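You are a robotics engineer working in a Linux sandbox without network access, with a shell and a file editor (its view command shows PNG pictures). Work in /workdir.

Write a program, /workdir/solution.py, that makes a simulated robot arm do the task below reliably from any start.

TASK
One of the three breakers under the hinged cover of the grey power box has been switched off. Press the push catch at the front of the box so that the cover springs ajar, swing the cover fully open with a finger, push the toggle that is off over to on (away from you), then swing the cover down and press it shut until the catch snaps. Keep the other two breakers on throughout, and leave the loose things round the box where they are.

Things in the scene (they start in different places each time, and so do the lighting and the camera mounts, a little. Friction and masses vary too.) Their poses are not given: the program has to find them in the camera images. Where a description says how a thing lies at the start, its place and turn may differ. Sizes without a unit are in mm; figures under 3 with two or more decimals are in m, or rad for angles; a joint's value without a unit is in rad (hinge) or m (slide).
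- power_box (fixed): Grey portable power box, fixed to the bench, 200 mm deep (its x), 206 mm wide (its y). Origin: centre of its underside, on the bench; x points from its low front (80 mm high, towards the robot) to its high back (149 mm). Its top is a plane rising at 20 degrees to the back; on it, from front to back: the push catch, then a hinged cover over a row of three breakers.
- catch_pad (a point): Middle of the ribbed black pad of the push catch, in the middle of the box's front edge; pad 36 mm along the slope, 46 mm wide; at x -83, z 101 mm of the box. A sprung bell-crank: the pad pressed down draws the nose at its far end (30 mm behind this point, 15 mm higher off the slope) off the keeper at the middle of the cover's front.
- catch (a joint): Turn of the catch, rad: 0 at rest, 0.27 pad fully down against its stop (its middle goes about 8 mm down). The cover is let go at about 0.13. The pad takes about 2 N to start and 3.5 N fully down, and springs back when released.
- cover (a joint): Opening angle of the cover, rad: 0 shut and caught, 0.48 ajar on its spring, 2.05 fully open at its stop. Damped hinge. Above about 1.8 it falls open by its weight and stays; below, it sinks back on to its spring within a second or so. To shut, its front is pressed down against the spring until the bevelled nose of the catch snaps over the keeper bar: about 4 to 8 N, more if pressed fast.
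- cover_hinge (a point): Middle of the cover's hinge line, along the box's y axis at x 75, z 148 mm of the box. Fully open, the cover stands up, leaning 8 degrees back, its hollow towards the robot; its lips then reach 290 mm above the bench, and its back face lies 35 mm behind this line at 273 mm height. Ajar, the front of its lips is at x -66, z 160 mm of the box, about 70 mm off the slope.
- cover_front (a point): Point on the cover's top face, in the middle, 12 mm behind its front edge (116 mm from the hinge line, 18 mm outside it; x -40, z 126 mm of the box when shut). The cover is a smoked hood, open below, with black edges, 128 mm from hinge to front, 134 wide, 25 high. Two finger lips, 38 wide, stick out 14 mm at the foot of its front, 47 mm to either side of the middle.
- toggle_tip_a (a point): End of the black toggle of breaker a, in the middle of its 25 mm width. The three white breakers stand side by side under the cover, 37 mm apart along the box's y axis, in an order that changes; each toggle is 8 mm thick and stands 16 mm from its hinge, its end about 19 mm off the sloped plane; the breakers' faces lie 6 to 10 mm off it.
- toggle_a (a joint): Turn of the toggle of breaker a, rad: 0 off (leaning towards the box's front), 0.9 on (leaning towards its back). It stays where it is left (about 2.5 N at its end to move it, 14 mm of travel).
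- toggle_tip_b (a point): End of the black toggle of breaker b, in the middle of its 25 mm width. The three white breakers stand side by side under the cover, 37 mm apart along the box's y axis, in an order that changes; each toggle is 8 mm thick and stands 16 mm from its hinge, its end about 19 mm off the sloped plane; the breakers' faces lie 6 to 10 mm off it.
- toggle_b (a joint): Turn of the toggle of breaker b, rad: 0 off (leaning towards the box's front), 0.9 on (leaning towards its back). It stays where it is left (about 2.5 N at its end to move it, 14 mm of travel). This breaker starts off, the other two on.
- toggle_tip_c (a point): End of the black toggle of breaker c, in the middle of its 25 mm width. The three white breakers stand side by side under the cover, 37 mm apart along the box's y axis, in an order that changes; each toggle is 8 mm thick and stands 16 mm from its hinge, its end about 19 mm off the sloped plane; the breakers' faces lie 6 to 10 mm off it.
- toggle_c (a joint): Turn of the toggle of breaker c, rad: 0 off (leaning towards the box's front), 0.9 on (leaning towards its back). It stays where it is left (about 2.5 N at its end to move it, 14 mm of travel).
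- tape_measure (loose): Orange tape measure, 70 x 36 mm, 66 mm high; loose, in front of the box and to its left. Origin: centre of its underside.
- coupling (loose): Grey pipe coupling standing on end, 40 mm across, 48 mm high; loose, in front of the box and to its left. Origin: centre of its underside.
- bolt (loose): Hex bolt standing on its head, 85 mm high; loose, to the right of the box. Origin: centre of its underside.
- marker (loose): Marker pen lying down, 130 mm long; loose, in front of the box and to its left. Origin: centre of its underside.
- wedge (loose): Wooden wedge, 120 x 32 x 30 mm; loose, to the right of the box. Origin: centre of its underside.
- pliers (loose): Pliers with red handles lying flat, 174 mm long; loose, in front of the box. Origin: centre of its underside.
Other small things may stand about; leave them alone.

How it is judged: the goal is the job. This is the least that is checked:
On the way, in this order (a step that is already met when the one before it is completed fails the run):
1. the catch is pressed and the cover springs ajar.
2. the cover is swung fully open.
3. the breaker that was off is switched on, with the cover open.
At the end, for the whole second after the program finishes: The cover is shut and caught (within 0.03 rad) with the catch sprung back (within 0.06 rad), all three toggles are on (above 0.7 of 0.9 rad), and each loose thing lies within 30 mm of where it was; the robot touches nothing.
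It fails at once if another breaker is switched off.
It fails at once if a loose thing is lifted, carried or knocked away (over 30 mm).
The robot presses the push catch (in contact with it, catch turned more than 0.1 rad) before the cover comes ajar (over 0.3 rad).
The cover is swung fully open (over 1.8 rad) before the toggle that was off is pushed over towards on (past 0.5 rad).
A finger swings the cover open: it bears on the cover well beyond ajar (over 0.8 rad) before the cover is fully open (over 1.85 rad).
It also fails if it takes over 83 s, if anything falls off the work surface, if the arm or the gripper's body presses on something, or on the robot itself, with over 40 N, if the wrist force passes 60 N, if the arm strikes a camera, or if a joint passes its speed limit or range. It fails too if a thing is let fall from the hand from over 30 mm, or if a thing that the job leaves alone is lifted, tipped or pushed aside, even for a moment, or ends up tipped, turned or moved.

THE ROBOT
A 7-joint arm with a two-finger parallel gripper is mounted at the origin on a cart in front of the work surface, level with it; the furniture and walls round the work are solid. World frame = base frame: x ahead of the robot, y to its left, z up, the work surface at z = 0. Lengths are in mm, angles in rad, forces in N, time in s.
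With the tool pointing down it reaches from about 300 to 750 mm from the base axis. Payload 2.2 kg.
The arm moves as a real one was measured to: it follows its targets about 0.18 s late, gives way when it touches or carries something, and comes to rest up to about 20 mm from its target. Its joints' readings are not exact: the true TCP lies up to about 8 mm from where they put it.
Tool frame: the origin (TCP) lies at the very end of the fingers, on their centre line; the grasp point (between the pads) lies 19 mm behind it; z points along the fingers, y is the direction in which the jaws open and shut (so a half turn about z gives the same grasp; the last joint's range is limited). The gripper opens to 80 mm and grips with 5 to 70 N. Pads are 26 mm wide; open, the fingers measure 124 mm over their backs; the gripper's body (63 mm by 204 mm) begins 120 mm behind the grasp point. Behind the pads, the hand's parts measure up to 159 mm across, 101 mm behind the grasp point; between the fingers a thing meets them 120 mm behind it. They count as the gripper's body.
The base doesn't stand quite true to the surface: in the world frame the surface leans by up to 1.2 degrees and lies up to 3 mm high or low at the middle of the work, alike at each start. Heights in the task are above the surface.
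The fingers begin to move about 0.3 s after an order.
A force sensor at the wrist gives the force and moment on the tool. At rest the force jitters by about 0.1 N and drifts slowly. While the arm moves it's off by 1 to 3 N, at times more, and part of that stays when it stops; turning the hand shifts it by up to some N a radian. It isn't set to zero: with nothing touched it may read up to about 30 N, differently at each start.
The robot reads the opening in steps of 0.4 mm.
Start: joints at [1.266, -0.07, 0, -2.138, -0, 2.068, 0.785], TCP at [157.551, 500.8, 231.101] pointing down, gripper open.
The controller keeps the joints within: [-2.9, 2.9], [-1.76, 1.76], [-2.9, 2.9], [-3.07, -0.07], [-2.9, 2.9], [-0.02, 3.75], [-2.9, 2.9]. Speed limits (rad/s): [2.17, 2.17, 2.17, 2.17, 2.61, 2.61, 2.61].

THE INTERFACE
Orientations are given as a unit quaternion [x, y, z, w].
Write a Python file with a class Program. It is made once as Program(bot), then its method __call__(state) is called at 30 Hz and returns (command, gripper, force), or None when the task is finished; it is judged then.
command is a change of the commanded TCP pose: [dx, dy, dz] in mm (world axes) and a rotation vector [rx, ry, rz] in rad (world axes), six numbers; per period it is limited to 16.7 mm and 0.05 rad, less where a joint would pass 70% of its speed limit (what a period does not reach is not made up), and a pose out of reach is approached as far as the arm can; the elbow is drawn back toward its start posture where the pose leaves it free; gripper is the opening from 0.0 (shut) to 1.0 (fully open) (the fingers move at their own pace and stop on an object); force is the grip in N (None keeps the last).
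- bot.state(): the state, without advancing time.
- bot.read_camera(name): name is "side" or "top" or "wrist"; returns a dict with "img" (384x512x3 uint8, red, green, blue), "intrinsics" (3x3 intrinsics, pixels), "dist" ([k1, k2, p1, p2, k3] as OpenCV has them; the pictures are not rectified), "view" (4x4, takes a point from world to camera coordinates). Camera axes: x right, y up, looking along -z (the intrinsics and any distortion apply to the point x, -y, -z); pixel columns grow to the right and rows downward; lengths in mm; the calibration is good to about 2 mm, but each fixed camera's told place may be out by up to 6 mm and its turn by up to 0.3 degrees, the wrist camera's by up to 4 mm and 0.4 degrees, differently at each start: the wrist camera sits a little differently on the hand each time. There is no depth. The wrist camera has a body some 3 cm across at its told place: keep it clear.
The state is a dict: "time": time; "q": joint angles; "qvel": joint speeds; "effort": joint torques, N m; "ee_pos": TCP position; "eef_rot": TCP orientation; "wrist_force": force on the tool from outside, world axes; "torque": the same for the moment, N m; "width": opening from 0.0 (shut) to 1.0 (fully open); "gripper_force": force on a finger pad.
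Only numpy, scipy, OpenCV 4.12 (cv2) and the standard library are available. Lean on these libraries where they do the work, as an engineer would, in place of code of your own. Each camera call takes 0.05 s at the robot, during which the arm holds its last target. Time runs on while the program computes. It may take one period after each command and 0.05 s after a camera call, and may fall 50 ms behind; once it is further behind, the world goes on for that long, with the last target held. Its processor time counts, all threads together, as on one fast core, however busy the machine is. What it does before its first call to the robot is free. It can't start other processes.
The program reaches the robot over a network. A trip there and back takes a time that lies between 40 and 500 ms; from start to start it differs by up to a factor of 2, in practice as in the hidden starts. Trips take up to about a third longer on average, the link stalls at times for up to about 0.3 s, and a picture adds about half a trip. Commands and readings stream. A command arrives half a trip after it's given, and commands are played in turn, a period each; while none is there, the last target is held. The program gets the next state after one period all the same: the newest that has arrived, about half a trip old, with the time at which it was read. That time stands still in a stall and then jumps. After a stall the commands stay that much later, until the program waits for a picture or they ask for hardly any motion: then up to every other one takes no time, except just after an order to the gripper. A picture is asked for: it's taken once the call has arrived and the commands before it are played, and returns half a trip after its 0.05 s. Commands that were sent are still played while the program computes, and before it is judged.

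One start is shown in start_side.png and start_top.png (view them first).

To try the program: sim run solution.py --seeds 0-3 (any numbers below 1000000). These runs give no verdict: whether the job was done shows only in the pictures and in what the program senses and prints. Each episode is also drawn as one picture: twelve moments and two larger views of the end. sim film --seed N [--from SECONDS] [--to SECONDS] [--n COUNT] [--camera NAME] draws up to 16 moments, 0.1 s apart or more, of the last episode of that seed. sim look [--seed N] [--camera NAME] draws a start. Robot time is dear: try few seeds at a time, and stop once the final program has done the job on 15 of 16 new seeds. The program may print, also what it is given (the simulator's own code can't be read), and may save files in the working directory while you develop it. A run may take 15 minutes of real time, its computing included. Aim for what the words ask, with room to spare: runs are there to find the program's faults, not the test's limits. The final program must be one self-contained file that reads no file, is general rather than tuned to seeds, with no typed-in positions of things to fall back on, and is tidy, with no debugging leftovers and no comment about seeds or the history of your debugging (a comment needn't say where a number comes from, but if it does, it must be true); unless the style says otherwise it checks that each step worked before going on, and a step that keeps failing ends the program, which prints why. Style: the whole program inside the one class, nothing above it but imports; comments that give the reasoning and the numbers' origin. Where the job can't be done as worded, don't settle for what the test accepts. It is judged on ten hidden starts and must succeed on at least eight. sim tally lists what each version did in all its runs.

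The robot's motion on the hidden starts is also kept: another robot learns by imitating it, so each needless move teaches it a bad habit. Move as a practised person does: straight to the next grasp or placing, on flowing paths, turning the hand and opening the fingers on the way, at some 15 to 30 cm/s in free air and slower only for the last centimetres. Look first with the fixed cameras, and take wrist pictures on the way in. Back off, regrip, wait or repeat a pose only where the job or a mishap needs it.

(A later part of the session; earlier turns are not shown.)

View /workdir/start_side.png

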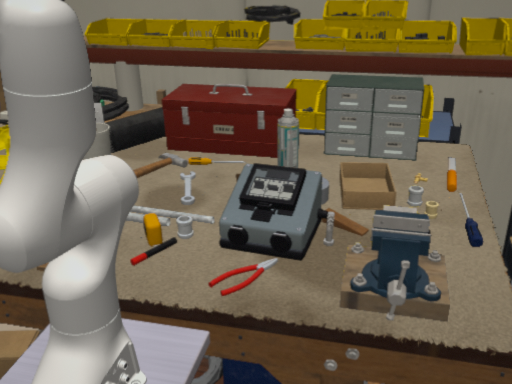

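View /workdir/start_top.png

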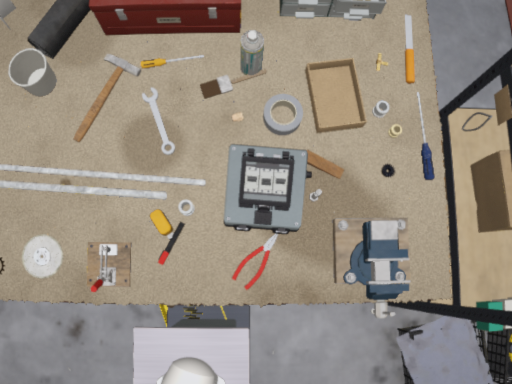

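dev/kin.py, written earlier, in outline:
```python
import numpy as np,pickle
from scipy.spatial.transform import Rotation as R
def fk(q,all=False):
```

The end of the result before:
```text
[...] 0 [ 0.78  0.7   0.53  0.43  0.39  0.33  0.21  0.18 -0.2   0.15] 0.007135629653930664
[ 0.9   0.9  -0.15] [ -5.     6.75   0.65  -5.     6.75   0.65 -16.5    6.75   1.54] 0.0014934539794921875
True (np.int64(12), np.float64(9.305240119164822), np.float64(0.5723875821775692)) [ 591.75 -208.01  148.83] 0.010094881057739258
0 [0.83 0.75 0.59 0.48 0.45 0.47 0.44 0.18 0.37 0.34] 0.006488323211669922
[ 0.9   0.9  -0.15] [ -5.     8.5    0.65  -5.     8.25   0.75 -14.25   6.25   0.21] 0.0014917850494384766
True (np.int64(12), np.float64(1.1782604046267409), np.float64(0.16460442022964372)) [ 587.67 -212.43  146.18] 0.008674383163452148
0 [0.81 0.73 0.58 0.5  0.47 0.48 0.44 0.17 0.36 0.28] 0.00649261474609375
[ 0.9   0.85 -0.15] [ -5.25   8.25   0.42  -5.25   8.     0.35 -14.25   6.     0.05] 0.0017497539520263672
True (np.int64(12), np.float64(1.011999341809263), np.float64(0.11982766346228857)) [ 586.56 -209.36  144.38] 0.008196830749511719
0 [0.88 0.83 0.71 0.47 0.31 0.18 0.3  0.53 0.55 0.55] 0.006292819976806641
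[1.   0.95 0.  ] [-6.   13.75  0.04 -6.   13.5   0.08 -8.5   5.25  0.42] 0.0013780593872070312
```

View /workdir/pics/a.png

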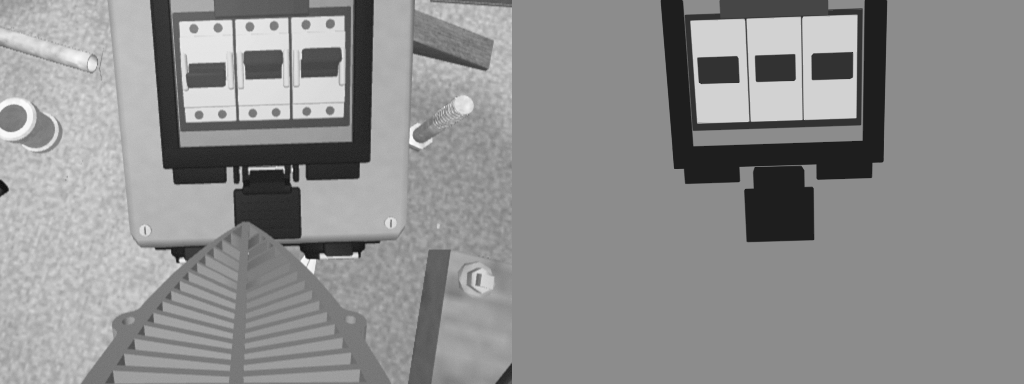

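```bash
cd /workdir; cat > dev/tail.py <<'E'

import pickle, os
_Base = Program
class _Bot:
    def __init__(s,b,o): s.b=b;s.o=o
    def state(s): return s.b.state()
    def read_camera(s,n):
        c=s.b.read_camera(n); s.o.pics.append((n,c,len(s.o.log))); return c
class Program(_Base):
    def __init__(s,bot):
        np.set_printoptions(precision=2,suppress=True,linewidth=200)
        s.log=[];s.pics=[];s.dbg=None;super().__init__(_Bot(bot,s))
    def __call__(s,st):
        r=super().__call__(st)
        s.log.append((st,s.ref.copy(),s.sent.copy(),None if s.panel is None else s.panel.copy(),s.zero.copy(),s.error.copy()))
        if r is None:
            q=np.array([l[0]['q'] for l in s.log]);k='%d_%d'%tuple(abs(s.pics[0][1]['view'][:2,3])*10)
            print('key',k,'q4min %.2f q4max %.2f q6max %.2f'%(q[:,3].min(),q[:,3].max(),q[:,5].max()))
            pickle.dump((s.log,s.pics),open('/workdir/data/run_%s.pkl'%k,'wb'))
        return r
    def mark(s,n): print('%.1f'%s.state['time'],len(s.log),n,'tip',s.tip(),'F',s.panel[:3,:3].T@(s.state['wrist_force']-s.zero))
    def press(s,*a,**k):
        r=yield from super().press(*a,**k); s.mark('press %s'%(r,)); return r
def _w(n):
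    def f(s,*a,**k):
        s.dbg=None; r=getattr(_Base,n)(s,*a,**k); print('   ',n,r,'' if s.dbg is None else np.array(s.dbg),(np.r_[s.panel[:3,3],np.degrees(s.heading())] if 'box' in n else '')); return r
    setattr(Program,n,f)
for _n in('refine_box','cover_state','toggle_angles','find_box'): _w(_n)
E
cat > dev/go.sh <<'E'
cat solution.py dev/tail.py > dev/logged.py; sim run dev/logged.py --seeds $1
E
cat > dev/show.py <<'E'
import sys,pickle,cv2,numpy as np
np.set_printoptions(precision=1,suppress=True,linewidth=200)
log,pics=pickle.load(open('data/run_%s.pkl'%sys.argv[1],'rb'))
W=[c['img'] for n,c,i in pics if n=='wrist'];W+=[W[0]*0]*(-len(W)%3)
cv2.imwrite('pics/w.png',np.vstack([np.hstack(W[i:i+3]) for i in range(0,len(W),3)])[...,::-1])
if len(sys.argv)>2:
  for i in range(int(sys.argv[2]),min(len(log),int(sys.argv[3])),int(sys.argv[4])):
    st,ref,sent,P,z,e=log[i];f=lambda p:P[:3,:3].T@(p[:3]-P[:3,3])
    print(i,'%.2f'%st['time'],'ref',f(ref),'tip',f(st['ee_pos']),'sent',f(sent),'F',P[:3,:3].T@(st['wrist_force']-z))
E
sh dev/go.sh 0
```

```text
seed 0: ran (7.05 s, 0.05 s of it while the program computed)
  peaks (forces smoothed over 0.04 s; joint_speed as a share of its limit): {'wrist_N': 51.88, 'joint_speed': 0.61}
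  printed:
        find_box 0.8303272724151611  [ 592.29 -203.84  148.     14.5 ]
        refine_box True [12.    0.68  0.16] [ 588.35 -210.07  146.11   15.38]
        toggle_angles [0.95 0.95 0.  ] [-6.   12.75  0.06 -5.75 12.5   0.01 -9.5   5.25  0.32] 
    5.5 153 press True tip [-166.85   -5.28   -0.61] F [-7.2   4.07 23.13]
    5.5 153 pad tip [-166.85   -5.28   -0.61] F [-7.2   4.07 23.13]
    Stopped: the hand ran into something
    key 1293_5371 q4min -2.83 q4max -2.14 q6max 2.87
seed 0 drawn, picture: /workdir/pics/film_12_0.png
1 run
```

```bash
cd /workdir; python3 dev/show.py 1293_5371 0 105 5;  python3 dev/show.py 1293_5371 105 170 1
```

View /workdir/pics/film_12_0.png

```text
0 0.00 ref [-202.4  790.   159. ] tip [-202.7  790.4  159.1] sent [-200.6  787.8  158.4] F [0. 0. 0.]
5 0.38 ref [-194.6  780.1  156.2] tip [-202.6  790.4  159.1] sent [-184.9  767.6  152.7] F [-0.1 -0.2 -0. ]
10 0.54 ref [-175.8  755.4  149.4] tip [-201.4  789.3  158.4] sent [-158.5  732.1  143.2] F [-1.2  0.6  0.2]
15 0.71 ref [-149.9  720.1  140. ] tip [-189.7  777.6  151. ] sent [-132.3  692.9  135.8] F [-1.7  1.3  0.8]
20 0.88 ref [-124.9  683.7  130.9] tip [-161.9  747.1  138.7] sent [-110.9  652.5  131.9] F [-0.5  0.9 -0.7]
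25 1.05 ref [-101.4  646.2  122.3] tip [-129.1  702.1  129.4] sent [-92.1 611.1 126.7] F [ 0.7 -0.1 -0.4]
30 1.22 ref [-80.  607.4 114.5] tip [-106.2  659.9  126.2] sent [-74.  570.9 117.9] F [ 1.   0.1 -1.1]
35 1.38 ref [-61.7 567.  107.8] tip [-88.8 620.5 123.1] sent [-56.9 531.  107.5] F [-0.1  0.8 -0.8]
40 1.54 ref [-47.6 524.9 102.7] tip [-71.6 579.2 115.8] sent [-44.  489.5 100.1] F [0.1 0.5 0. ]
45 1.71 ref [-39.7 481.2  99.8] tip [-55.3 538.5 105.1] sent [-39.6 445.1  99.6] F [ 0.8  0.1 -0.4]
50 1.88 ref [-40.3 436.8 100.1] tip [-41.9 496.6  95.5] sent [-48.4 400.3 106.9] F [ 0.7 -0.1 -0.5]
55 2.04 ref [-49.9 393.6 103.1] tip [-35.3 451.5  92.1] sent [-65.8 357.9 115.8] F [ 1.5  0.  -1.1]
60 2.22 ref [-61.3 350.5 104.4] tip [-40.7 402.3  98. ] sent [-83.  316.4 118.3] F [-0.2 -0.8  0.1]
65 2.37 ref [-73.4 307.5 103.9] tip [-53.7 362.3 107.6] sent [-97.8 274.  112.8] F [-0.1 -0.2 -0.1]
70 2.55 ref [-86.1 264.5 102. ] tip [-75.7 315.8 115. ] sent [-107.1  230.2  101.6] F [ 0.1 -0.4  0.4]
75 2.72 ref [-99.2 221.6  98.9] tip [-93.4 274.4 112.3] sent [-113.6  185.8   91.5] F [ 0.1  1.  -0.6]
80 2.87 ref [-112.8  178.8   95.1] tip [-104.5  237.8  104.2] sent [-121.8  141.5   86.2] F [-0.  -1.   0.1]
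85 3.05 ref [-126.7  136.1   90.6] tip [-113.   194.8   96.6] sent [-134.    98.1   82.9] F [ 0.7 -1.4  0.8]
90 3.22 ref [-140.8   93.5   85.9] tip [-123.5  154.3   89.2] sent [-148.5   55.3   80.5] F [ 0.1 -0.9  0.7]
95 3.38 ref [-155.2   50.9   80.9] tip [-136.3  112.7   84.6] sent [-162.4   13.    78. ] F [ 0.  -0.3 -0.5]
100 3.54 ref [-166.7   17.3   77. ] tip [-148.5   73.2   82.4] sent [-169.7   -8.5   75.7] F [ 0.2 -0.8 -1.1]
105 3.71 ref [-172.1    1.5   75.2] tip [-164.    31.3   80.9] sent [-169.8  -11.3   73.3] F [-0.4 -2.   0.2]
106 3.73 ref [-172.4    0.5   75.1] tip [-166.3   25.8   80.6] sent [-169.1  -10.4   72.8] F [-0.3 -1.3  0.1]
107 3.78 ref [-172.6   -0.    75. ] tip [-170.3   16.3   80.1] sent [-167.7   -8.2   72.5] F [-0.3 -1.8  0.7]
108 3.81 ref [-167.7    7.6   72.6] tip [-166.8   20.    77.8] sent [-162.4   -1.2   66.9] F [-0.5 -1.9 -0.5]
109 4.08 ref [-167.7    7.4   71.5] tip [-169.8    6.    73.2] sent [-161.9    0.    64.1] F [ 0.4 -0.6  0.3]
110 4.11 ref [-167.7    7.2   69.7] tip [-169.3    6.5   72.5] sent [-161.8    0.3   60.1] F [ 0.6 -0.5  0.1]
111 4.14 ref [-167.8    6.8   67.2] tip [-168.8    7.    71.9] sent [-161.9   -0.2   54.9] F [ 0.2 -0.7 -0.1]
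112 4.17 ref [-167.8    6.3   63.9] tip [-168.4    7.4   71.3] sent [-162.1   -1.    48.8] F [ 0.4 -0.3 -0. ]
113 4.21 ref [-167.9    5.7   59.9] tip [-168.2    7.7   70.9] sent [-162.2   -2.    42.1] F [ 0.7 -0.3 -0.1]
114 4.24 ref [-168.     5.1   55.1] tip [-167.9    8.    70.6] sent [-162.5   -3.    34.9] F [ 0.5 -0.6  0.5]
115 4.28 ref [-168.1    4.3   49.8] tip [-167.3    8.1   70.2] sent [-162.8   -4.    28.3] F [ 0.5 -0.6  0.4]
116 4.32 ref [-168.2    3.5   44.3] tip [-166.2    8.3   69.5] sent [-163.3   -4.9   22.8] F [ 0.1 -0.1  0.5]
117 4.34 ref [-168.3    2.7   38.9] tip [-165.3    8.5   68.9] sent [-164.    -5.7   18.3] F [-0.3 -0.3  0.7]
118 4.38 ref [-168.4    2.    33.9] tip [-163.5    8.6   66.9] sent [-165.    -6.4   15.6] F [-0.1  0.2  1.6]
119 4.41 ref [-168.4    1.4   29.7] tip [-162.4    8.7   65. ] sent [-166.2   -6.9   14.1] F [0.4 0.5 1.8]
120 4.44 ref [-168.5    0.9   26.2] tip [-160.9    8.8   61.5] sent [-167.5   -7.5   13.4] F [ 0.8 -0.8  1.7]
121 4.48 ref [-168.5    0.5   23.4] tip [-159.6    9.    55.6] sent [-169.    -8.2   13.4] F [0.7 0.1 1.2]
122 4.50 ref [-168.6    0.2   21.3] tip [-159.3    9.1   52.9] sent [-170.4   -8.9   14.1] F [ 0.7 -0.7  0.8]
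123 4.54 ref [-168.6    0.    20. ] tip [-159.2    9.3   45.2] sent [-171.6   -9.9   14.2] F [1.1 0.  0. ]
124 4.58 ref [-168.6   -0.    19. ] tip [-159.7    9.6   38.6] sent [-172.5  -10.4   14.3] F [-0.1 -0.3 -1.7]
125 4.61 ref [-168.6    0.    18. ] tip [-160.8    9.9   32.3] sent [-173.2  -11.8   13.2] F [-0.2 -0.  -1.9]
126 4.64 ref [-168.6    0.    17. ] tip [-162.3   10.    26.5] sent [-173.4  -13.2   12.1] F [ 0.1 -0.6 -2.8]
127 4.67 ref [-168.6    0.    16. ] tip [-164.1   10.    21.8] sent [-173.3  -14.7   11.1] F [-0.5 -0.5 -2.6]
128 4.71 ref [-168.6   -0.    15. ] tip [-166.     9.7   18.2] sent [-172.9  -15.9   10.1] F [-0.3 -0.4 -2.1]
129 4.75 ref [-168.6    0.    14. ] tip [-168.2    9.    15.3] sent [-172.1  -16.9    9.1] F [-0.4 -0.4 -1.9]
130 4.78 ref [-168.6   -0.    13. ] tip [-169.9    8.    14.1] sent [-171.1  -17.5    8.1] F [-0.6  0.  -2. ]
131 4.81 ref [-168.6    0.    12. ] tip [-171.1    7.1   13.6] sent [-170.1  -17.9    7. ] F [-0.4 -0.1 -1.5]
132 4.83 ref [-168.6    0.    11. ] tip [-172.1    5.8   13.4] sent [-169.1  -18.     6. ] F [-0.1  0.1 -1.4]
133 4.88 ref [-168.6    0.    10. ] tip [-173.6    3.3   13.3] sent [-167.9  -17.6    5. ] F [-0.3 -0.2 -1. ]
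134 4.91 ref [-168.6    0.     9. ] tip [-174.5    1.2   13.1] sent [-166.7  -16.9    4. ] F [ 0.  -0.4 -1. ]
135 4.95 ref [-168.6    0.     8. ] tip [-175.3   -1.3   12.7] sent [-165.5  -15.7    3. ] F [-0.4 -0.3 -1. ]
136 4.97 ref [-168.6    0.     7. ] tip [-175.4   -2.3   12.5] sent [-164.5  -14.7    2. ] F [-0.5 -0.6 -0.5]
137 5.01 ref [-168.6    0.     6. ] tip [-175.4   -4.3   11.9] sent [-163.6  -13.3    1. ] F [-0.6 -0.9 -0.9]
138 5.04 ref [-168.6   -0.     5. ] tip [-175.1   -5.5   11.2] sent [-162.9  -12.     0. ] F [-0.7 -1.  -0.6]
139 5.08 ref [-168.6    0.     4. ] tip [-174.4   -6.4   10.4] sent [-162.5  -10.7   -1. ] F [-1.7 -0.4  0.8]
140 5.12 ref [-168.6    0.     3. ] tip [-173.6   -6.9    9.2] sent [-162.2   -9.6   -2. ] F [-2.7 -0.1  1.4]
141 5.14 ref [-168.6    0.     2. ] tip [-173.2   -7.     8.5] sent [-162.    -8.5   -3. ] F [-3.5 -0.5  1.3]
142 5.18 ref [-168.6    0.     1. ] tip [-172.5   -7.     7.3] sent [-161.8   -7.7   -4. ] F [-3.  -1.   1.6]
143 5.21 ref [-168.6    0.    -0. ] tip [-172.1   -7.     6.6] sent [-161.7   -6.8   -5. ] F [-2.9 -1.   1.6]
144 5.25 ref [-168.6    0.    -1. ] tip [-171.3   -6.8    5.5] sent [-161.8   -6.1   -6. ] F [-2.9 -1.7  1.6]
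145 5.28 ref [-168.6   -0.    -2. ] tip [-170.7   -6.6    4.8] sent [-161.8   -5.5   -7. ] F [-2.6 -1.4  1.4]
146 5.31 ref [-168.6    0.    -3. ] tip [-169.9   -6.2    4. ] sent [-162.1   -5.    -8. ] F [-2.6 -1.3  1.2]
147 5.34 ref [-168.6    0.    -4. ] tip [-169.1   -5.8    3.2] sent [-162.4   -4.5   -9. ] F [-2.6 -0.9  2. ]
148 5.38 ref [-168.6    0.    -5. ] tip [-168.    -5.4    2.3] sent [-162.9   -4.2  -10. ] F [-2.3 -0.7  2.5]
149 5.41 ref [-168.6    0.    -6. ] tip [-167.5   -5.1    1.8] sent [-163.4   -3.8  -11. ] F [-2.9 -0.7  2.4]
150 5.45 ref [-168.6    0.    -7. ] tip [-166.9   -4.9    0.9] sent [-163.8   -3.4  -12. ] F [-4.  -0.9  4. ]
151 5.48 ref [-168.6    0.    -8. ] tip [-167.    -5.     0.2] sent [-164.2   -3.   -13. ] F [-4.6 -0.   7.1]
152 5.52 ref [-168.6    0.    -9. ] tip [-167.    -5.2   -0.3] sent [-164.5   -2.5  -14. ] F [-5.5  2.2 17.6]
153 5.54 ref [-168.6   -0.1   -8.5] tip [-166.9   -5.3   -0.6] sent [-164.9   -2.5   -6.9] F [-7.2  4.1 23.1]
154 5.58 ref [-168.7   -0.2   -7.4] tip [-166.9   -5.5   -0.9] sent [-165.3   -2.3   -3.6] F [-6.6  6.7 28.7]
155 5.61 ref [-168.8   -0.5   -5.7] tip [-166.9   -5.7   -1. ] sent [-165.7   -2.1    0.7] F [-7.   8.8 32.2]
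156 5.64 ref [-168.8   -0.5   -5.7] tip [-166.9   -5.8   -1.2] sent [-165.7   -2.1    0.7] F [-8.  10.2 36.6]
```

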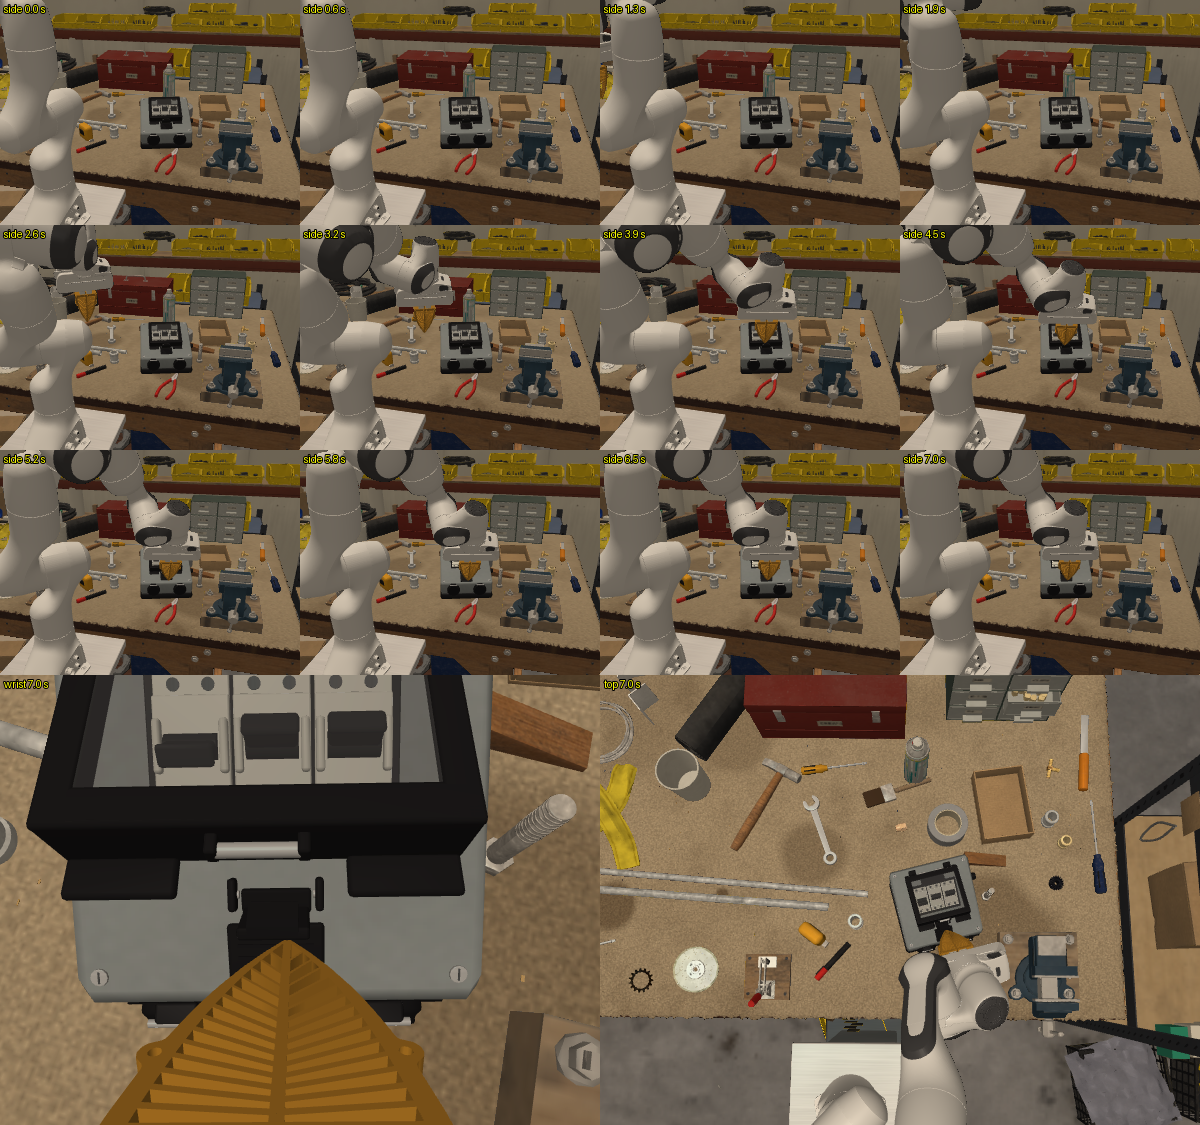

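```bash
cd /workdir; cat > dev/idn.py <<'E'
import sys;sys.path.insert(0,'dev')
from kin import *
from scipy.signal import savgol_filter
def ik2(p,Rm,q):
    q=q.copy()
    for i in range(6):
        L=fk(q,True);T=L[-1]@E
        e=np.r_[(p-T[:3,3])/1000,R.from_matrix(Rm@T[:3,:3].T).as_rotvec()]
        J=np.array([np.r_[np.cross(l[:3,2],T[:3,3]-l[:3,3])/1000,l[:3,2]] for l in L]).T
        q+=np.linalg.pinv(J)@e
    return q
def load(name):
    log,_=pickle.load(open(name,'rb'))
    if 'ex1' in name: C=[(l[1],R.from_quat(l[2]).as_matrix()) for l in log]
    else: C=[(l[2][:3],(R.from_euler('ZYX',l[2][3:])*R.from_rotvec([np.pi,0,0])).as_matrix()) for l in log]
    q=np.array([l[0]['q'] for l in log]);v=np.array([l[0]['qvel'] for l in log]);t=np.array([l[0]['time'] for l in log])
    qd=np.array([ik2(*C[i],q[min(i+8,len(q)-1)]) for i in range(len(q))])
    return t,q,v,qd,np.array([l[0]['effort'] for l in log])
if __name__=='__main__':
  np.set_printoptions(precision=1)
  t,q,v,qd,ef=load('data/run_1293_5371.pkl')
  for i in list(range(0,30,1))+list(range(100,157)): print(i,'%.2f'%t[i],(qd[i-3 if i>2 else 0]-q[i])*1000,v[i]*180,ef[i])
  for name in('data/ex1.pkl','data/run_1293_5371.pkl'):
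    t,q,v,qd,ef=load(name);a=savgol_filter(v,7,2,deriv=1,delta=1/30,axis=0)
    ok=np.array([i>8 and i<len(t)-20 and t[min(i+3,len(t)-1)]-t[i-6]<.36 for i in range(len(t))])
    for j in range(7):
      best=[]
      for d in range(1,7):
        e=np.roll(qd[:,j],d)-q[:,j];m=ok&(abs(v[:,j])>.02)
        A=np.c_[v[:,j],a[:,j],np.sign(v[:,j]),np.ones(len(t))][m];x=np.linalg.lstsq(A,e[m],rcond=None)[0];best.append(((A@x-e[m]).std()*1000,d,*(x*1000)))
      print(j,np.array(min(best)),np.array(best[2]))
E
python3 dev/idn.py
```

```text
0 0.00 [-2.6 -4.6 -3.5 -5.7 -0.3  2.8 -2.2] [-0.7 -0.2 -0.5 -0.   0.3  1.   0.1] [ -0.4 -28.7  -0.5  23.2   0.5   2.5   0.1]
1 0.25 [-2.7 -4.6 -3.5 -5.7 -0.3  2.8 -2.2] [ 0.1  0.1  0.2 -0.3 -0.  -0.  -0.4] [ -0.3 -28.7  -0.5  23.2   0.5   2.5   0. ]
2 0.27 [-2.6 -4.6 -3.5 -5.7 -0.3  2.8 -2.2] [ 0.  -0.1 -0.2  0.3 -0.4 -0.6 -0.1] [ -0.4 -28.8  -0.5  23.2   0.5   2.5   0. ]
3 0.27 [-2.6 -4.6 -3.5 -5.7 -0.3  2.8 -2.2] [ 0.  -0.1 -0.2  0.3 -0.4 -0.6 -0.1] [ -0.4 -28.8  -0.5  23.2   0.5   2.5   0. ]
4 0.34 [ -5.1  -9.   -7.  -11.2  -0.6   5.6  -4.4] [ 0.2  0.   0.5  0.4 -0.1 -0.2 -0.1] [ -0.4 -28.7  -0.5  23.2   0.6   2.5   0. ]
5 0.38 [ -8.2 -14.8 -11.9 -18.4  -1.1   9.2  -7.2] [ 0.2  0.7  0.1 -0.   0.3 -0.4  0.3] [ -0.6 -28.8  -0.7  23.1   0.5   2.5   0. ]
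6 0.41 [-12.2 -22.1 -18.1 -27.4  -1.8  13.8 -10.8] [ 0.2 -0.5 -0.3 -0.   0.5  0.2 -0.1] [ -1.2 -29.   -1.3  23.    0.5   2.5   0. ]
7 0.45 [-16.7 -29.6 -24.2 -36.7  -2.6  18.5 -14.7] [ 0.2  0.2 -1.9 -0.6 -0.6 -0.2  0. ] [ -1.1 -29.   -1.2  23.    0.5   2.6   0.1]
8 0.47 [-22.3 -38.  -30.8 -47.   -3.5  23.9 -19.3] [ 0.4  0.  -3.6 -0.5 -0.1 -0.6  0. ] [ -1.6 -29.1  -1.7  22.8   0.5   2.6   0.1]
9 0.51 [-28.7 -47.1 -37.4 -58.   -4.7  29.7 -24.3] [-0.3  0.3 -7.1 -1.4 -0.   0.8  0.1] [ -2.4 -29.5  -2.2  22.6   0.4   2.6   0. ]
10 0.54 [-36.  -56.9 -43.7 -69.5  -6.   36.  -29.9] [ -2.   -0.4 -10.9  -2.9   0.2  -0.7  -0.4] [ -3.1 -30.   -2.9  22.5   0.4   2.7   0.1]
11 0.57 [-43.8 -67.2 -49.7 -81.3  -7.5  42.7 -36.1] [ -5.9  -0.1 -14.8  -5.2  -0.3   1.2   0.7] [ -3.6 -30.5  -3.2  22.4   0.2   2.9  -0.1]
12 0.61 [-51.7 -78.  -55.5 -93.   -9.4  49.1 -42.9] [-11.6  -1.5 -18.8 -10.7  -0.1   6.6  -0. ] [ -3.9 -31.   -3.5  22.4   0.1   3.   -0.2]
13 0.64 [ -59.1  -88.8  -61.5 -104.   -11.4   54.7  -50.3] [-18.8  -4.9 -22.4 -16.2  -0.2  13.1   0.5] [ -4.1 -31.4  -3.6  22.4   0.1   2.9  -0.3]
14 0.68 [ -66.1  -98.8  -66.4 -113.3  -13.7   58.9  -57.9] [-25.6 -11.  -27.6 -24.2  -0.2  18.9   0.4] [ -4.1 -31.7  -3.7  22.5  -0.1   3.   -0.5]
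15 0.71 [ -71.  -106.8  -69.7 -119.9  -15.8   61.   -64.3] [-32.  -16.1 -31.8 -31.5  -0.3  23.5  -7.8] [ -4.1 -31.9  -3.6  22.5  -0.2   2.9  -0.5]
16 0.74 [ -74.7 -113.3  -71.  -124.1  -17.8   61.3  -68.5] [-38.6 -23.3 -35.6 -38.3  -0.3  28.  -17.5] [ -4.  -31.9  -3.6  22.6  -0.2   2.9  -0.6]
17 0.78 [ -76.8 -119.   -71.8 -127.1  -20.1   60.6  -70.8] [-44.5 -29.5 -40.7 -44.8  -0.6  30.6 -25.6] [ -4.  -31.8  -3.6  22.7  -0.3   2.9  -0.5]
18 0.80 [ -80.5 -125.5  -73.6 -131.2  -22.4   60.6  -73.1] [-49.3 -34.2 -43.6 -49.3  -1.8  32.2 -31.5] [ -3.8 -31.7  -3.4  22.7  -0.4   2.9  -0.5]
19 0.84 [ -78.4 -127.9  -70.8 -129.8  -24.2   57.   -71.1] [-55.7 -42.1 -48.9 -54.8  -4.7  33.6 -38.8] [ -3.2 -31.4  -2.8  22.8  -0.3   3.   -0.5]
20 0.88 [ -79.  -131.1  -68.4 -130.   -25.7   54.6  -69.8] [-59.6 -46.9 -50.5 -57.2  -6.7  33.8 -44.2] [ -2.4 -31.   -2.   22.9  -0.3   2.9  -0.5]
21 0.92 [ -75.5 -131.1  -64.2 -127.   -26.9   51.   -65.5] [-62.5 -51.4 -52.1 -58.9  -7.2  30.9 -46.8] [ -1.6 -30.4  -1.1  23.   -0.3   3.   -0.4]
22 0.94 [ -77.  -135.6  -65.1 -129.4  -28.9   50.6  -65.1] [-62.3 -54.  -51.7 -59.4  -8.3  29.2 -46.9] [ -1.3 -30.   -0.8  23.   -0.3   3.   -0.5]
23 0.97 [ -76.2 -137.1  -63.5 -129.1  -30.5   49.3  -62.6] [-62.6 -56.4 -50.  -59.6  -9.4  26.5 -47.1] [ -1.  -29.5  -0.4  22.9  -0.3   2.9  -0.5]
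24 1.00 [ -78.4 -140.6  -64.4 -131.5  -32.4   49.7  -62.5] [-62.3 -58.8 -49.4 -59.2  -9.5  24.5 -45.4] [ -0.8 -29.2  -0.2  22.9  -0.3   3.   -0.5]
25 1.05 [ -73.  -134.8  -58.5 -125.3  -32.6   47.3  -57. ] [-59.6 -62.  -46.9 -59.3 -11.9  22.5 -41.4] [ -0.8 -28.4  -0.   22.9  -0.3   3.   -0.5]
26 1.08 [ -72.8 -133.7  -58.3 -124.2  -33.9   47.8  -55.9] [-58.5 -63.  -44.5 -59.3 -12.9  20.7 -39.4] [ -0.9 -27.8  -0.   22.8  -0.3   3.   -0.5]
27 1.11 [ -76.5 -134.6  -59.6 -125.6  -35.2   49.7  -57.3] [-57.5 -64.4 -44.1 -59.  -13.6  19.9 -36.2] [ -0.8 -27.4  -0.   22.8  -0.3   3.   -0.5]
28 1.14 [ -76.4 -131.3  -60.6 -123.8  -36.1   51.5  -57.1] [-56.6 -65.1 -42.4 -59.3 -14.6  19.8 -34.2] [ -1.  -26.8  -0.1  22.8  -0.2   3.   -0.5]
29 1.18 [ -78.6 -126.9  -59.8 -121.4  -36.    53.8  -58. ] [-55.4 -65.6 -41.1 -59.3 -15.3  20.  -33.4] [ -1.2 -26.2  -0.1  22.7  -0.3   3.   -0.5]
100 3.54 [  60.   114.4 -166.7   99.2   98.6   45.2 -159.2] [  -0.2   53.8 -100.1   42.9   66.5   36.4 -115.2] [-0.7 -4.8  7.7 21.9  1.   3.5 -0.6]
101 3.58 [  64.9  111.7 -159.5   96.8   97.9   41.8 -151.2] [  -0.3   55.8  -98.4   44.7   71.4   34.8 -118.1] [-0.2 -4.8  7.8 21.8  1.1  3.5 -0.6]
102 3.61 [  66.2  109.8 -147.    93.3  100.6   38.2 -145. ] [  -0.1   58.   -98.6   45.9   76.2   32.8 -121.3] [ 0.4 -4.8  8.  21.7  1.   3.4 -0.5]
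103 3.65 [  69.5  101.9 -131.7   86.3   92.3   33.1 -127. ] [   3.4   59.7  -97.8   47.6   78.7   30.1 -121.6] [ 1.  -4.8  8.5 21.4  0.9  3.3 -0.5]
104 3.68 [  50.2  109.9  -93.9   80.7  122.9   29.4 -139.5] [   7.4   57.8  -94.7   47.1   79.3   26.  -118.3] [ 1.5 -4.9  9.2 21.1  0.8  3.3 -0.5]
105 3.71 [  52.3  105.3  -86.    76.1  117.3   27.7 -128.7] [  11.1   57.1  -91.3   45.6   76.9   23.4 -112.4] [ 1.7 -4.9  9.6 20.9  0.7  3.3 -0.4]
106 3.73 [  53.9  100.3  -77.3   71.1  110.8   26.4 -117.1] [  13.9   54.3  -84.9   44.2   74.3   21.  -104.7] [ 1.9 -5.   9.9 20.8  0.7  3.2 -0.4]
107 3.78 [ 51.2  87.6 -55.8  59.5  93.2  22.6 -91. ] [ 17.3  49.6 -70.5  39.7  69.2  16.  -88.8] [ 2.  -4.9 10.2 20.6  0.6  3.1 -0.5]
108 3.81 [ 49.4  81.8 -44.5  53.6  84.8  21.3 -78.4] [ 18.5  46.4 -61.7  35.3  66.3  14.4 -80.5] [ 2.  -4.9 10.2 20.6  0.6  3.2 -0.4]
109 4.08 [ 31.6  34.3 -15.9  26.7  17.6   9.1 -18.2] [ 8.6 19.   8.3  3.6 19.   5.3 -5.1] [ 0.7 -5.7  9.6 21.3  0.6  3.2 -0.5]
110 4.11 [ 27.5  31.4  -9.2  24.2  15.6   8.3 -14.9] [ 7.6 15.7  8.7  1.6 12.2  3.8  0.4] [ 0.4 -5.8  9.3 21.4  0.7  3.3 -0.5]
111 4.14 [ 43.9  40.1 -25.3  24.8  32.9  19.  -31.6] [ 6.4 12.8  8.2  1.   7.8  4.6 -0.1] [ 0.3 -5.9  9.  21.5  0.7  3.3 -0.4]
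112 4.17 [ 51.7  42.9 -32.   20.8  43.6  28.3 -40.8] [ 5.3 10.5  6.2  0.8  5.   3.6  0.4] [ 0.2 -6.   8.9 21.6  0.7  3.3 -0.4]
113 4.21 [ 67.6  51.6 -46.2  19.   65.3  40.9 -60.5] [3.2 7.6 5.  0.2 3.6 3.  0.1] [ 0.2 -6.   8.9 21.6  0.8  3.3 -0.4]
114 4.24 [ 95.2  62.7 -71.9  18.6  89.6  56.3 -84.6] [ 7.4  7.  -1.4  0.2 17.1  7.7 -6.4] [ 0.8 -5.4  8.2 21.2  1.1  3.4 -0.6]
115 4.28 [ 130.6   76.2 -104.8   19.7  118.    72.4 -113.3] [  9.8  10.1   0.6   0.2  34.4  12.4 -21.6] [ 1.1 -5.2  8.1 20.7  0.9  3.3 -0.6]
116 4.32 [ 173.9   89.2 -145.7   21.8  145.9   87.5 -142.3] [ 20.7  13.8  -7.3   0.2  57.4  22.1 -41.1] [ 1.6 -4.7  7.5 20.   1.   3.3 -0.7]
117 4.34 [ 228.7  100.4 -197.6   24.8  173.8  103.9 -171.6] [ 35.2  18.6 -21.5   0.   74.   30.3 -57.6] [ 1.9 -4.3  7.  19.6  1.1  3.3 -0.7]
118 4.38 [ 274.9  106.3 -242.5   28.2  189.6  112.2 -190.3] [ 71.8  27.8 -56.2  -0.  106.8  48.1 -90. ] [ 2.3 -3.7  6.5 19.   1.1  3.2 -0.7]
119 4.41 [ 316.1  109.1 -282.7   31.3  202.4  119.  -205.9] [  99.4   34.5  -82.4    0.2  128.6   60.3 -111.8] [ 2.6 -3.4  6.4 18.8  1.1  3.1 -0.7]
120 4.44 [ 339.9  106.1 -307.7   33.8  199.3  118.1 -207. ] [ 139.5   42.7 -121.5    0.2  151.5   74.4 -137.5] [ 2.8 -3.2  6.4 18.7  0.9  3.  -0.7]
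121 4.48 [ 329.8   96.8 -302.3   35.   176.   106.2 -188.8] [ 187.8   49.9 -168.4    0.1  163.    88.  -155.7] [ 2.5 -3.2  6.7 19.1  0.7  3.  -0.6]
122 4.50 [ 325.9   92.3 -301.9   35.3  168.1  101.5 -184.4] [ 203.9   52.2 -184.1   -0.5  165.5   91.8 -158.3] [ 2.3 -3.1  6.9 19.2  0.6  3.  -0.6]
123 4.54 [ 281.1   79.6 -264.8   35.1  133.5   81.2 -154.3] [ 233.3   54.9 -211.5   -0.2  167.4   95.2 -163.8] [ 1.6 -3.1  7.5 19.8  0.5  3.  -0.6]
124 4.58 [ 234.9   69.2 -226.6   34.9  105.    62.8 -129.7] [ 240.2   54.8 -217.     0.5  156.6   91.9 -156.6] [ 0.6 -3.   8.2 20.4  0.1  2.9 -0.4]
125 4.61 [ 182.9   58.9 -182.5   34.4   77.    43.9 -104.3] [ 224.9   53.3 -204.     0.1  134.2   81.1 -137.9] [-0.5 -2.8  8.6 20.9  0.   3.  -0.4]
126 4.64 [ 144.4   49.4 -151.3   35.3   56.2   28.5  -86.2] [ 193.2   50.2 -174.4    0.7  106.3   67.  -112. ] [-1.4 -2.7  8.6 21.3 -0.1  3.  -0.4]
127 4.67 [ 109.3   44.7 -119.8   36.1   40.1   15.2  -67.2] [ 151.9   45.2 -138.3    1.8   78.4   50.4  -84.4] [-1.9 -2.5  8.4 21.5 -0.1  3.  -0.4]
128 4.71 [ 101.2   39.7 -114.5   39.4   36.8    7.9  -63.6] [105.9  39.9 -98.4   3.   53.   32.8 -59.8] [-2.2 -2.3  8.1 21.5 -0.   3.  -0.4]
129 4.75 [ 100.3   34.3 -114.7   43.1   35.8    3.   -61. ] [ 55.7  32.2 -57.1   5.1  29.6  13.5 -38.6] [-1.9 -2.   7.2 21.3  0.1  3.  -0.5]
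130 4.78 [ 111.6   32.2 -124.6   47.    39.9    1.6  -62.9] [ 26.2  26.9 -35.1   8.3  18.6   0.3 -28.2] [-1.4 -1.6  7.1 21.   0.2  3.  -0.5]
131 4.81 [ 127.9   31.3 -138.5   50.8   43.9    1.9  -64.8] [ 16.3  22.3 -27.2   8.8  16.7   1.2 -25.3] [-0.6 -1.5  6.4 20.7  0.3  2.9 -0.5]
132 4.83 [ 144.4   31.3 -150.9   54.    48.3    2.4  -65.9] [ 16.7  18.1 -31.6  11.6  20.    0.8 -29. ] [ 0.  -1.2  6.2 20.4  0.3  2.8 -0.6]
133 4.88 [ 156.9   30.  -157.1   54.8   48.5    3.3  -61.3] [ 30.7  12.9 -46.9  16.3  28.5   0.7 -38.3] [ 0.8 -0.7  6.4 20.1  0.4  2.6 -0.6]
134 4.91 [ 166.7   29.7 -161.    54.8   47.6    4.7  -56.1] [ 45.7   9.2 -60.9  19.8  33.2  -0.4 -43.2] [ 1.2 -0.4  6.7 19.9  0.3  2.5 -0.6]
135 4.95 [ 169.6   29.2 -157.5   52.6   43.5    6.5  -47.2] [ 62.7   6.2 -74.7  22.4  37.2  -0.5 -44.9] [ 1.5  0.2  7.3 19.7  0.2  2.5 -0.5]
136 4.97 [ 176.5   29.6 -159.4   51.8   43.6    9.1  -43.2] [ 68.1   5.  -78.6  23.2  37.9   0.7 -44.6] [ 1.7  0.4  7.5 19.6  0.2  2.5 -0.5]
137 5.01 [ 170.5   29.3 -147.4   46.8   38.5   12.2  -33.3] [ 78.5   3.8 -82.7  23.6  36.8   0.5 -38.8] [ 1.7  1.   7.9 19.5  0.1  2.5 -0.5]
138 5.04 [ 164.2   29.1 -136.1   41.6   35.1   15.9  -25.7] [ 83.4   4.8 -81.5  23.1  34.6  -0.5 -32.5] [ 1.6  1.4  8.  19.5  0.1  2.5 -0.5]
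139 5.08 [ 157.7   28.8 -126.1   36.8   32.2   19.4  -19.9] [ 83.6   4.6 -77.2  21.3  32.3  -0.8 -25.4] [ 1.5  1.8  8.2 19.4  0.1  2.5 -0.5]
140 5.12 [ 146.1   27.6 -112.    30.8   28.6   23.5  -14.2] [ 76.7   7.6 -68.1  17.1  26.3   0.4 -16.8] [ 1.7  2.1  8.5 19.5  0.1  2.7 -0.5]
141 5.14 [ 142.2   26.6 -105.4   26.6   28.2   27.6  -11.8] [ 71.9  10.  -61.8  14.4  23.    0.5 -13.1] [ 1.8  2.2  8.6 19.5  0.1  2.8 -0.5]
142 5.18 [132.6  24.  -95.2  21.5  26.   31.3  -9.6] [ 63.6  11.5 -50.1  10.8  21.3   5.2  -8. ] [ 1.9  2.3  8.7 19.4  0.1  2.7 -0.5]
143 5.21 [130.1  22.2 -91.7  18.1  26.   34.5  -9.4] [ 59.6  12.  -43.2   8.5  20.5   8.8  -4.7] [ 2.   2.3  8.8 19.2  0.2  2.7 -0.5]
144 5.25 [124.   19.1 -87.1  14.9  23.8  35.7  -9.3] [ 52.5  11.4 -32.6   3.9  19.5  14.9  -1.6] [ 2.   2.4  8.6 19.1  0.2  2.6 -0.5]
145 5.28 [124.2  17.  -87.7  12.9  23.5  37.3 -10.1] [ 49.3  11.1 -28.    1.8  18.4  17.4  -0.2] [ 1.9  2.5  8.5 19.1  0.1  2.6 -0.5]
146 5.31 [123.   14.2 -88.6  11.3  21.8  37.5 -10.7] [ 44.8  11.1 -22.9  -0.   17.4  20.3   0.3] [ 1.8  2.5  8.3 18.9  0.2  2.5 -0.5]
147 5.34 [122.5  11.3 -90.5  10.   20.3  37.5 -11.7] [ 42.5  10.4 -19.8  -0.4  16.5  19.8  -0.4] [ 1.8  2.5  8.  18.7  0.2  2.5 -0.5]
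148 5.38 [120.7   8.  -92.3   8.7  18.   36.8 -12.8] [ 41.1  10.4 -20.2  -0.4  16.   19.3  -0.4] [ 1.7  2.5  7.8 18.4  0.2  2.5 -0.5]
149 5.41 [122.9   5.5 -96.2   7.6  17.2  37.8 -14.2] [ 40.8   9.5 -22.   -0.2  14.2  18.6  -0.3] [ 1.8  2.5  7.7 18.2  0.2  2.5 -0.5]
150 5.45 [121.6   2.2 -97.9   6.5  16.   37.3 -16.1] [ 39.   10.4 -26.   -0.4  10.7  16.5  -0. ] [ 2.   2.4  7.9 18.   0.2  2.4 -0.5]
151 5.48 [ 122.4   -1.1 -100.2    5.4   15.7   38.1  -18.4] [ 36.5  10.5 -28.9   0.8   9.4  14.4  -0.3] [ 2.3  2.3  8.1 17.9  0.2  2.4 -0.5]
152 5.52 [ 124.    -3.8 -103.     4.1   15.    38.8  -20. ] [ 28.5   3.5 -21.1   0.2   9.2  14.9  -2. ] [ 2.6  2.7  7.6 17.5  0.2  2.3 -0.6]
153 5.54 [ 128.1   -5.5 -107.7    3.    15.    40.6  -21.5] [ 21.5   0.3 -18.4   0.2   5.7   9.4  -3.7] [ 3.   2.8  7.4 17.3  0.2  2.4 -0.6]
154 5.58 [ 132.8   -6.9 -111.8    1.8   15.4   43.   -22.4] [ 15.2  -0.1 -15.8   2.6   4.5   0.7  -5.7] [ 3.6  2.9  7.2 17.   0.2  2.5 -0.5]
155 5.61 [ 137.9   -8.3 -115.9   -0.1   15.7   46.7  -22.7] [ 14.2   0.4 -14.6   4.5   6.6  -1.2  -6.8] [ 3.8  3.   6.9 16.6  0.1  2.6 -0.5]
156 5.64 [ 52.1  -5.9 -38.   -7.2   4.5  29.7 -13.4] [ 15.3  -0.4 -15.1   2.7   4.9   0.9  -6.6] [ 3.9  2.9  6.6 16.5  0.1  2.6 -0.5]
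0 [ 10.5   2.  244.5  32.5   1.8   5.6] [ 10.5   3.  215.5  25.5   1.8   6.2]
1 [ 17.1   4.  255.8  38.1  23.1   3.7] [ 17.2   3.  273.5  45.7  25.2   3.1]
2 [ 15.8   6.  178.5   7.   -3.3  -1.6] [ 16.3   3.  259.3  23.2  -0.7  -2.4]
3 [ 20.5   6.  213.1  20.2  22.9  20.8] [ 21.5   3.  275.7  42.2  30.6  20.8]
4 [ 20.    6.  162.3   7.4  16.3 -16.6] [ 22.    3.  237.9  22.2  21.1 -16.3]
5 [ 12.1   4.  198.3  21.6  31.3 -20.2] [ 12.1   3.  223.4  27.9  32.1 -20. ]
6 [ 18.3   3.  242.9  23.3  22.8   7.3] [ 18.3   3.  242.9  23.3  22.8   7.3]
0 [ 12.    6.  141.7   6.3  21.5  24.9] [ 26.6   3.  171.5  19.6  52.6  33.4]
1 [  4.2   6.  180.3  22.6  27.7  -9.1] [ 11.    3.  205.   43.6  43.8 -11.5]
2 [ 14.3   6.  175.7   5.2   4.   -4. ] [ 27.9   3.  214.9  19.2  14.2 -14.2]
3 [  5.5   6.  215.2  30.4  14.5  -2.3] [ 10.1   3.  258.9  54.8  22.2  -7.3]
4 [  4.6   6.  118.4   3.4  11.6  -8.9] [ 10.2   3.  156.   16.2  26.2   0.1]
5 [  6.5   6.  109.   10.1  10.   10. ] [  8.9   3.  142.5  23.9  16.   16. ]
6 [  6.1   6.  122.    4.2   8.4  -8.4] [ 13.1   3.  187.6  17.2  13.3 -13.3]
```

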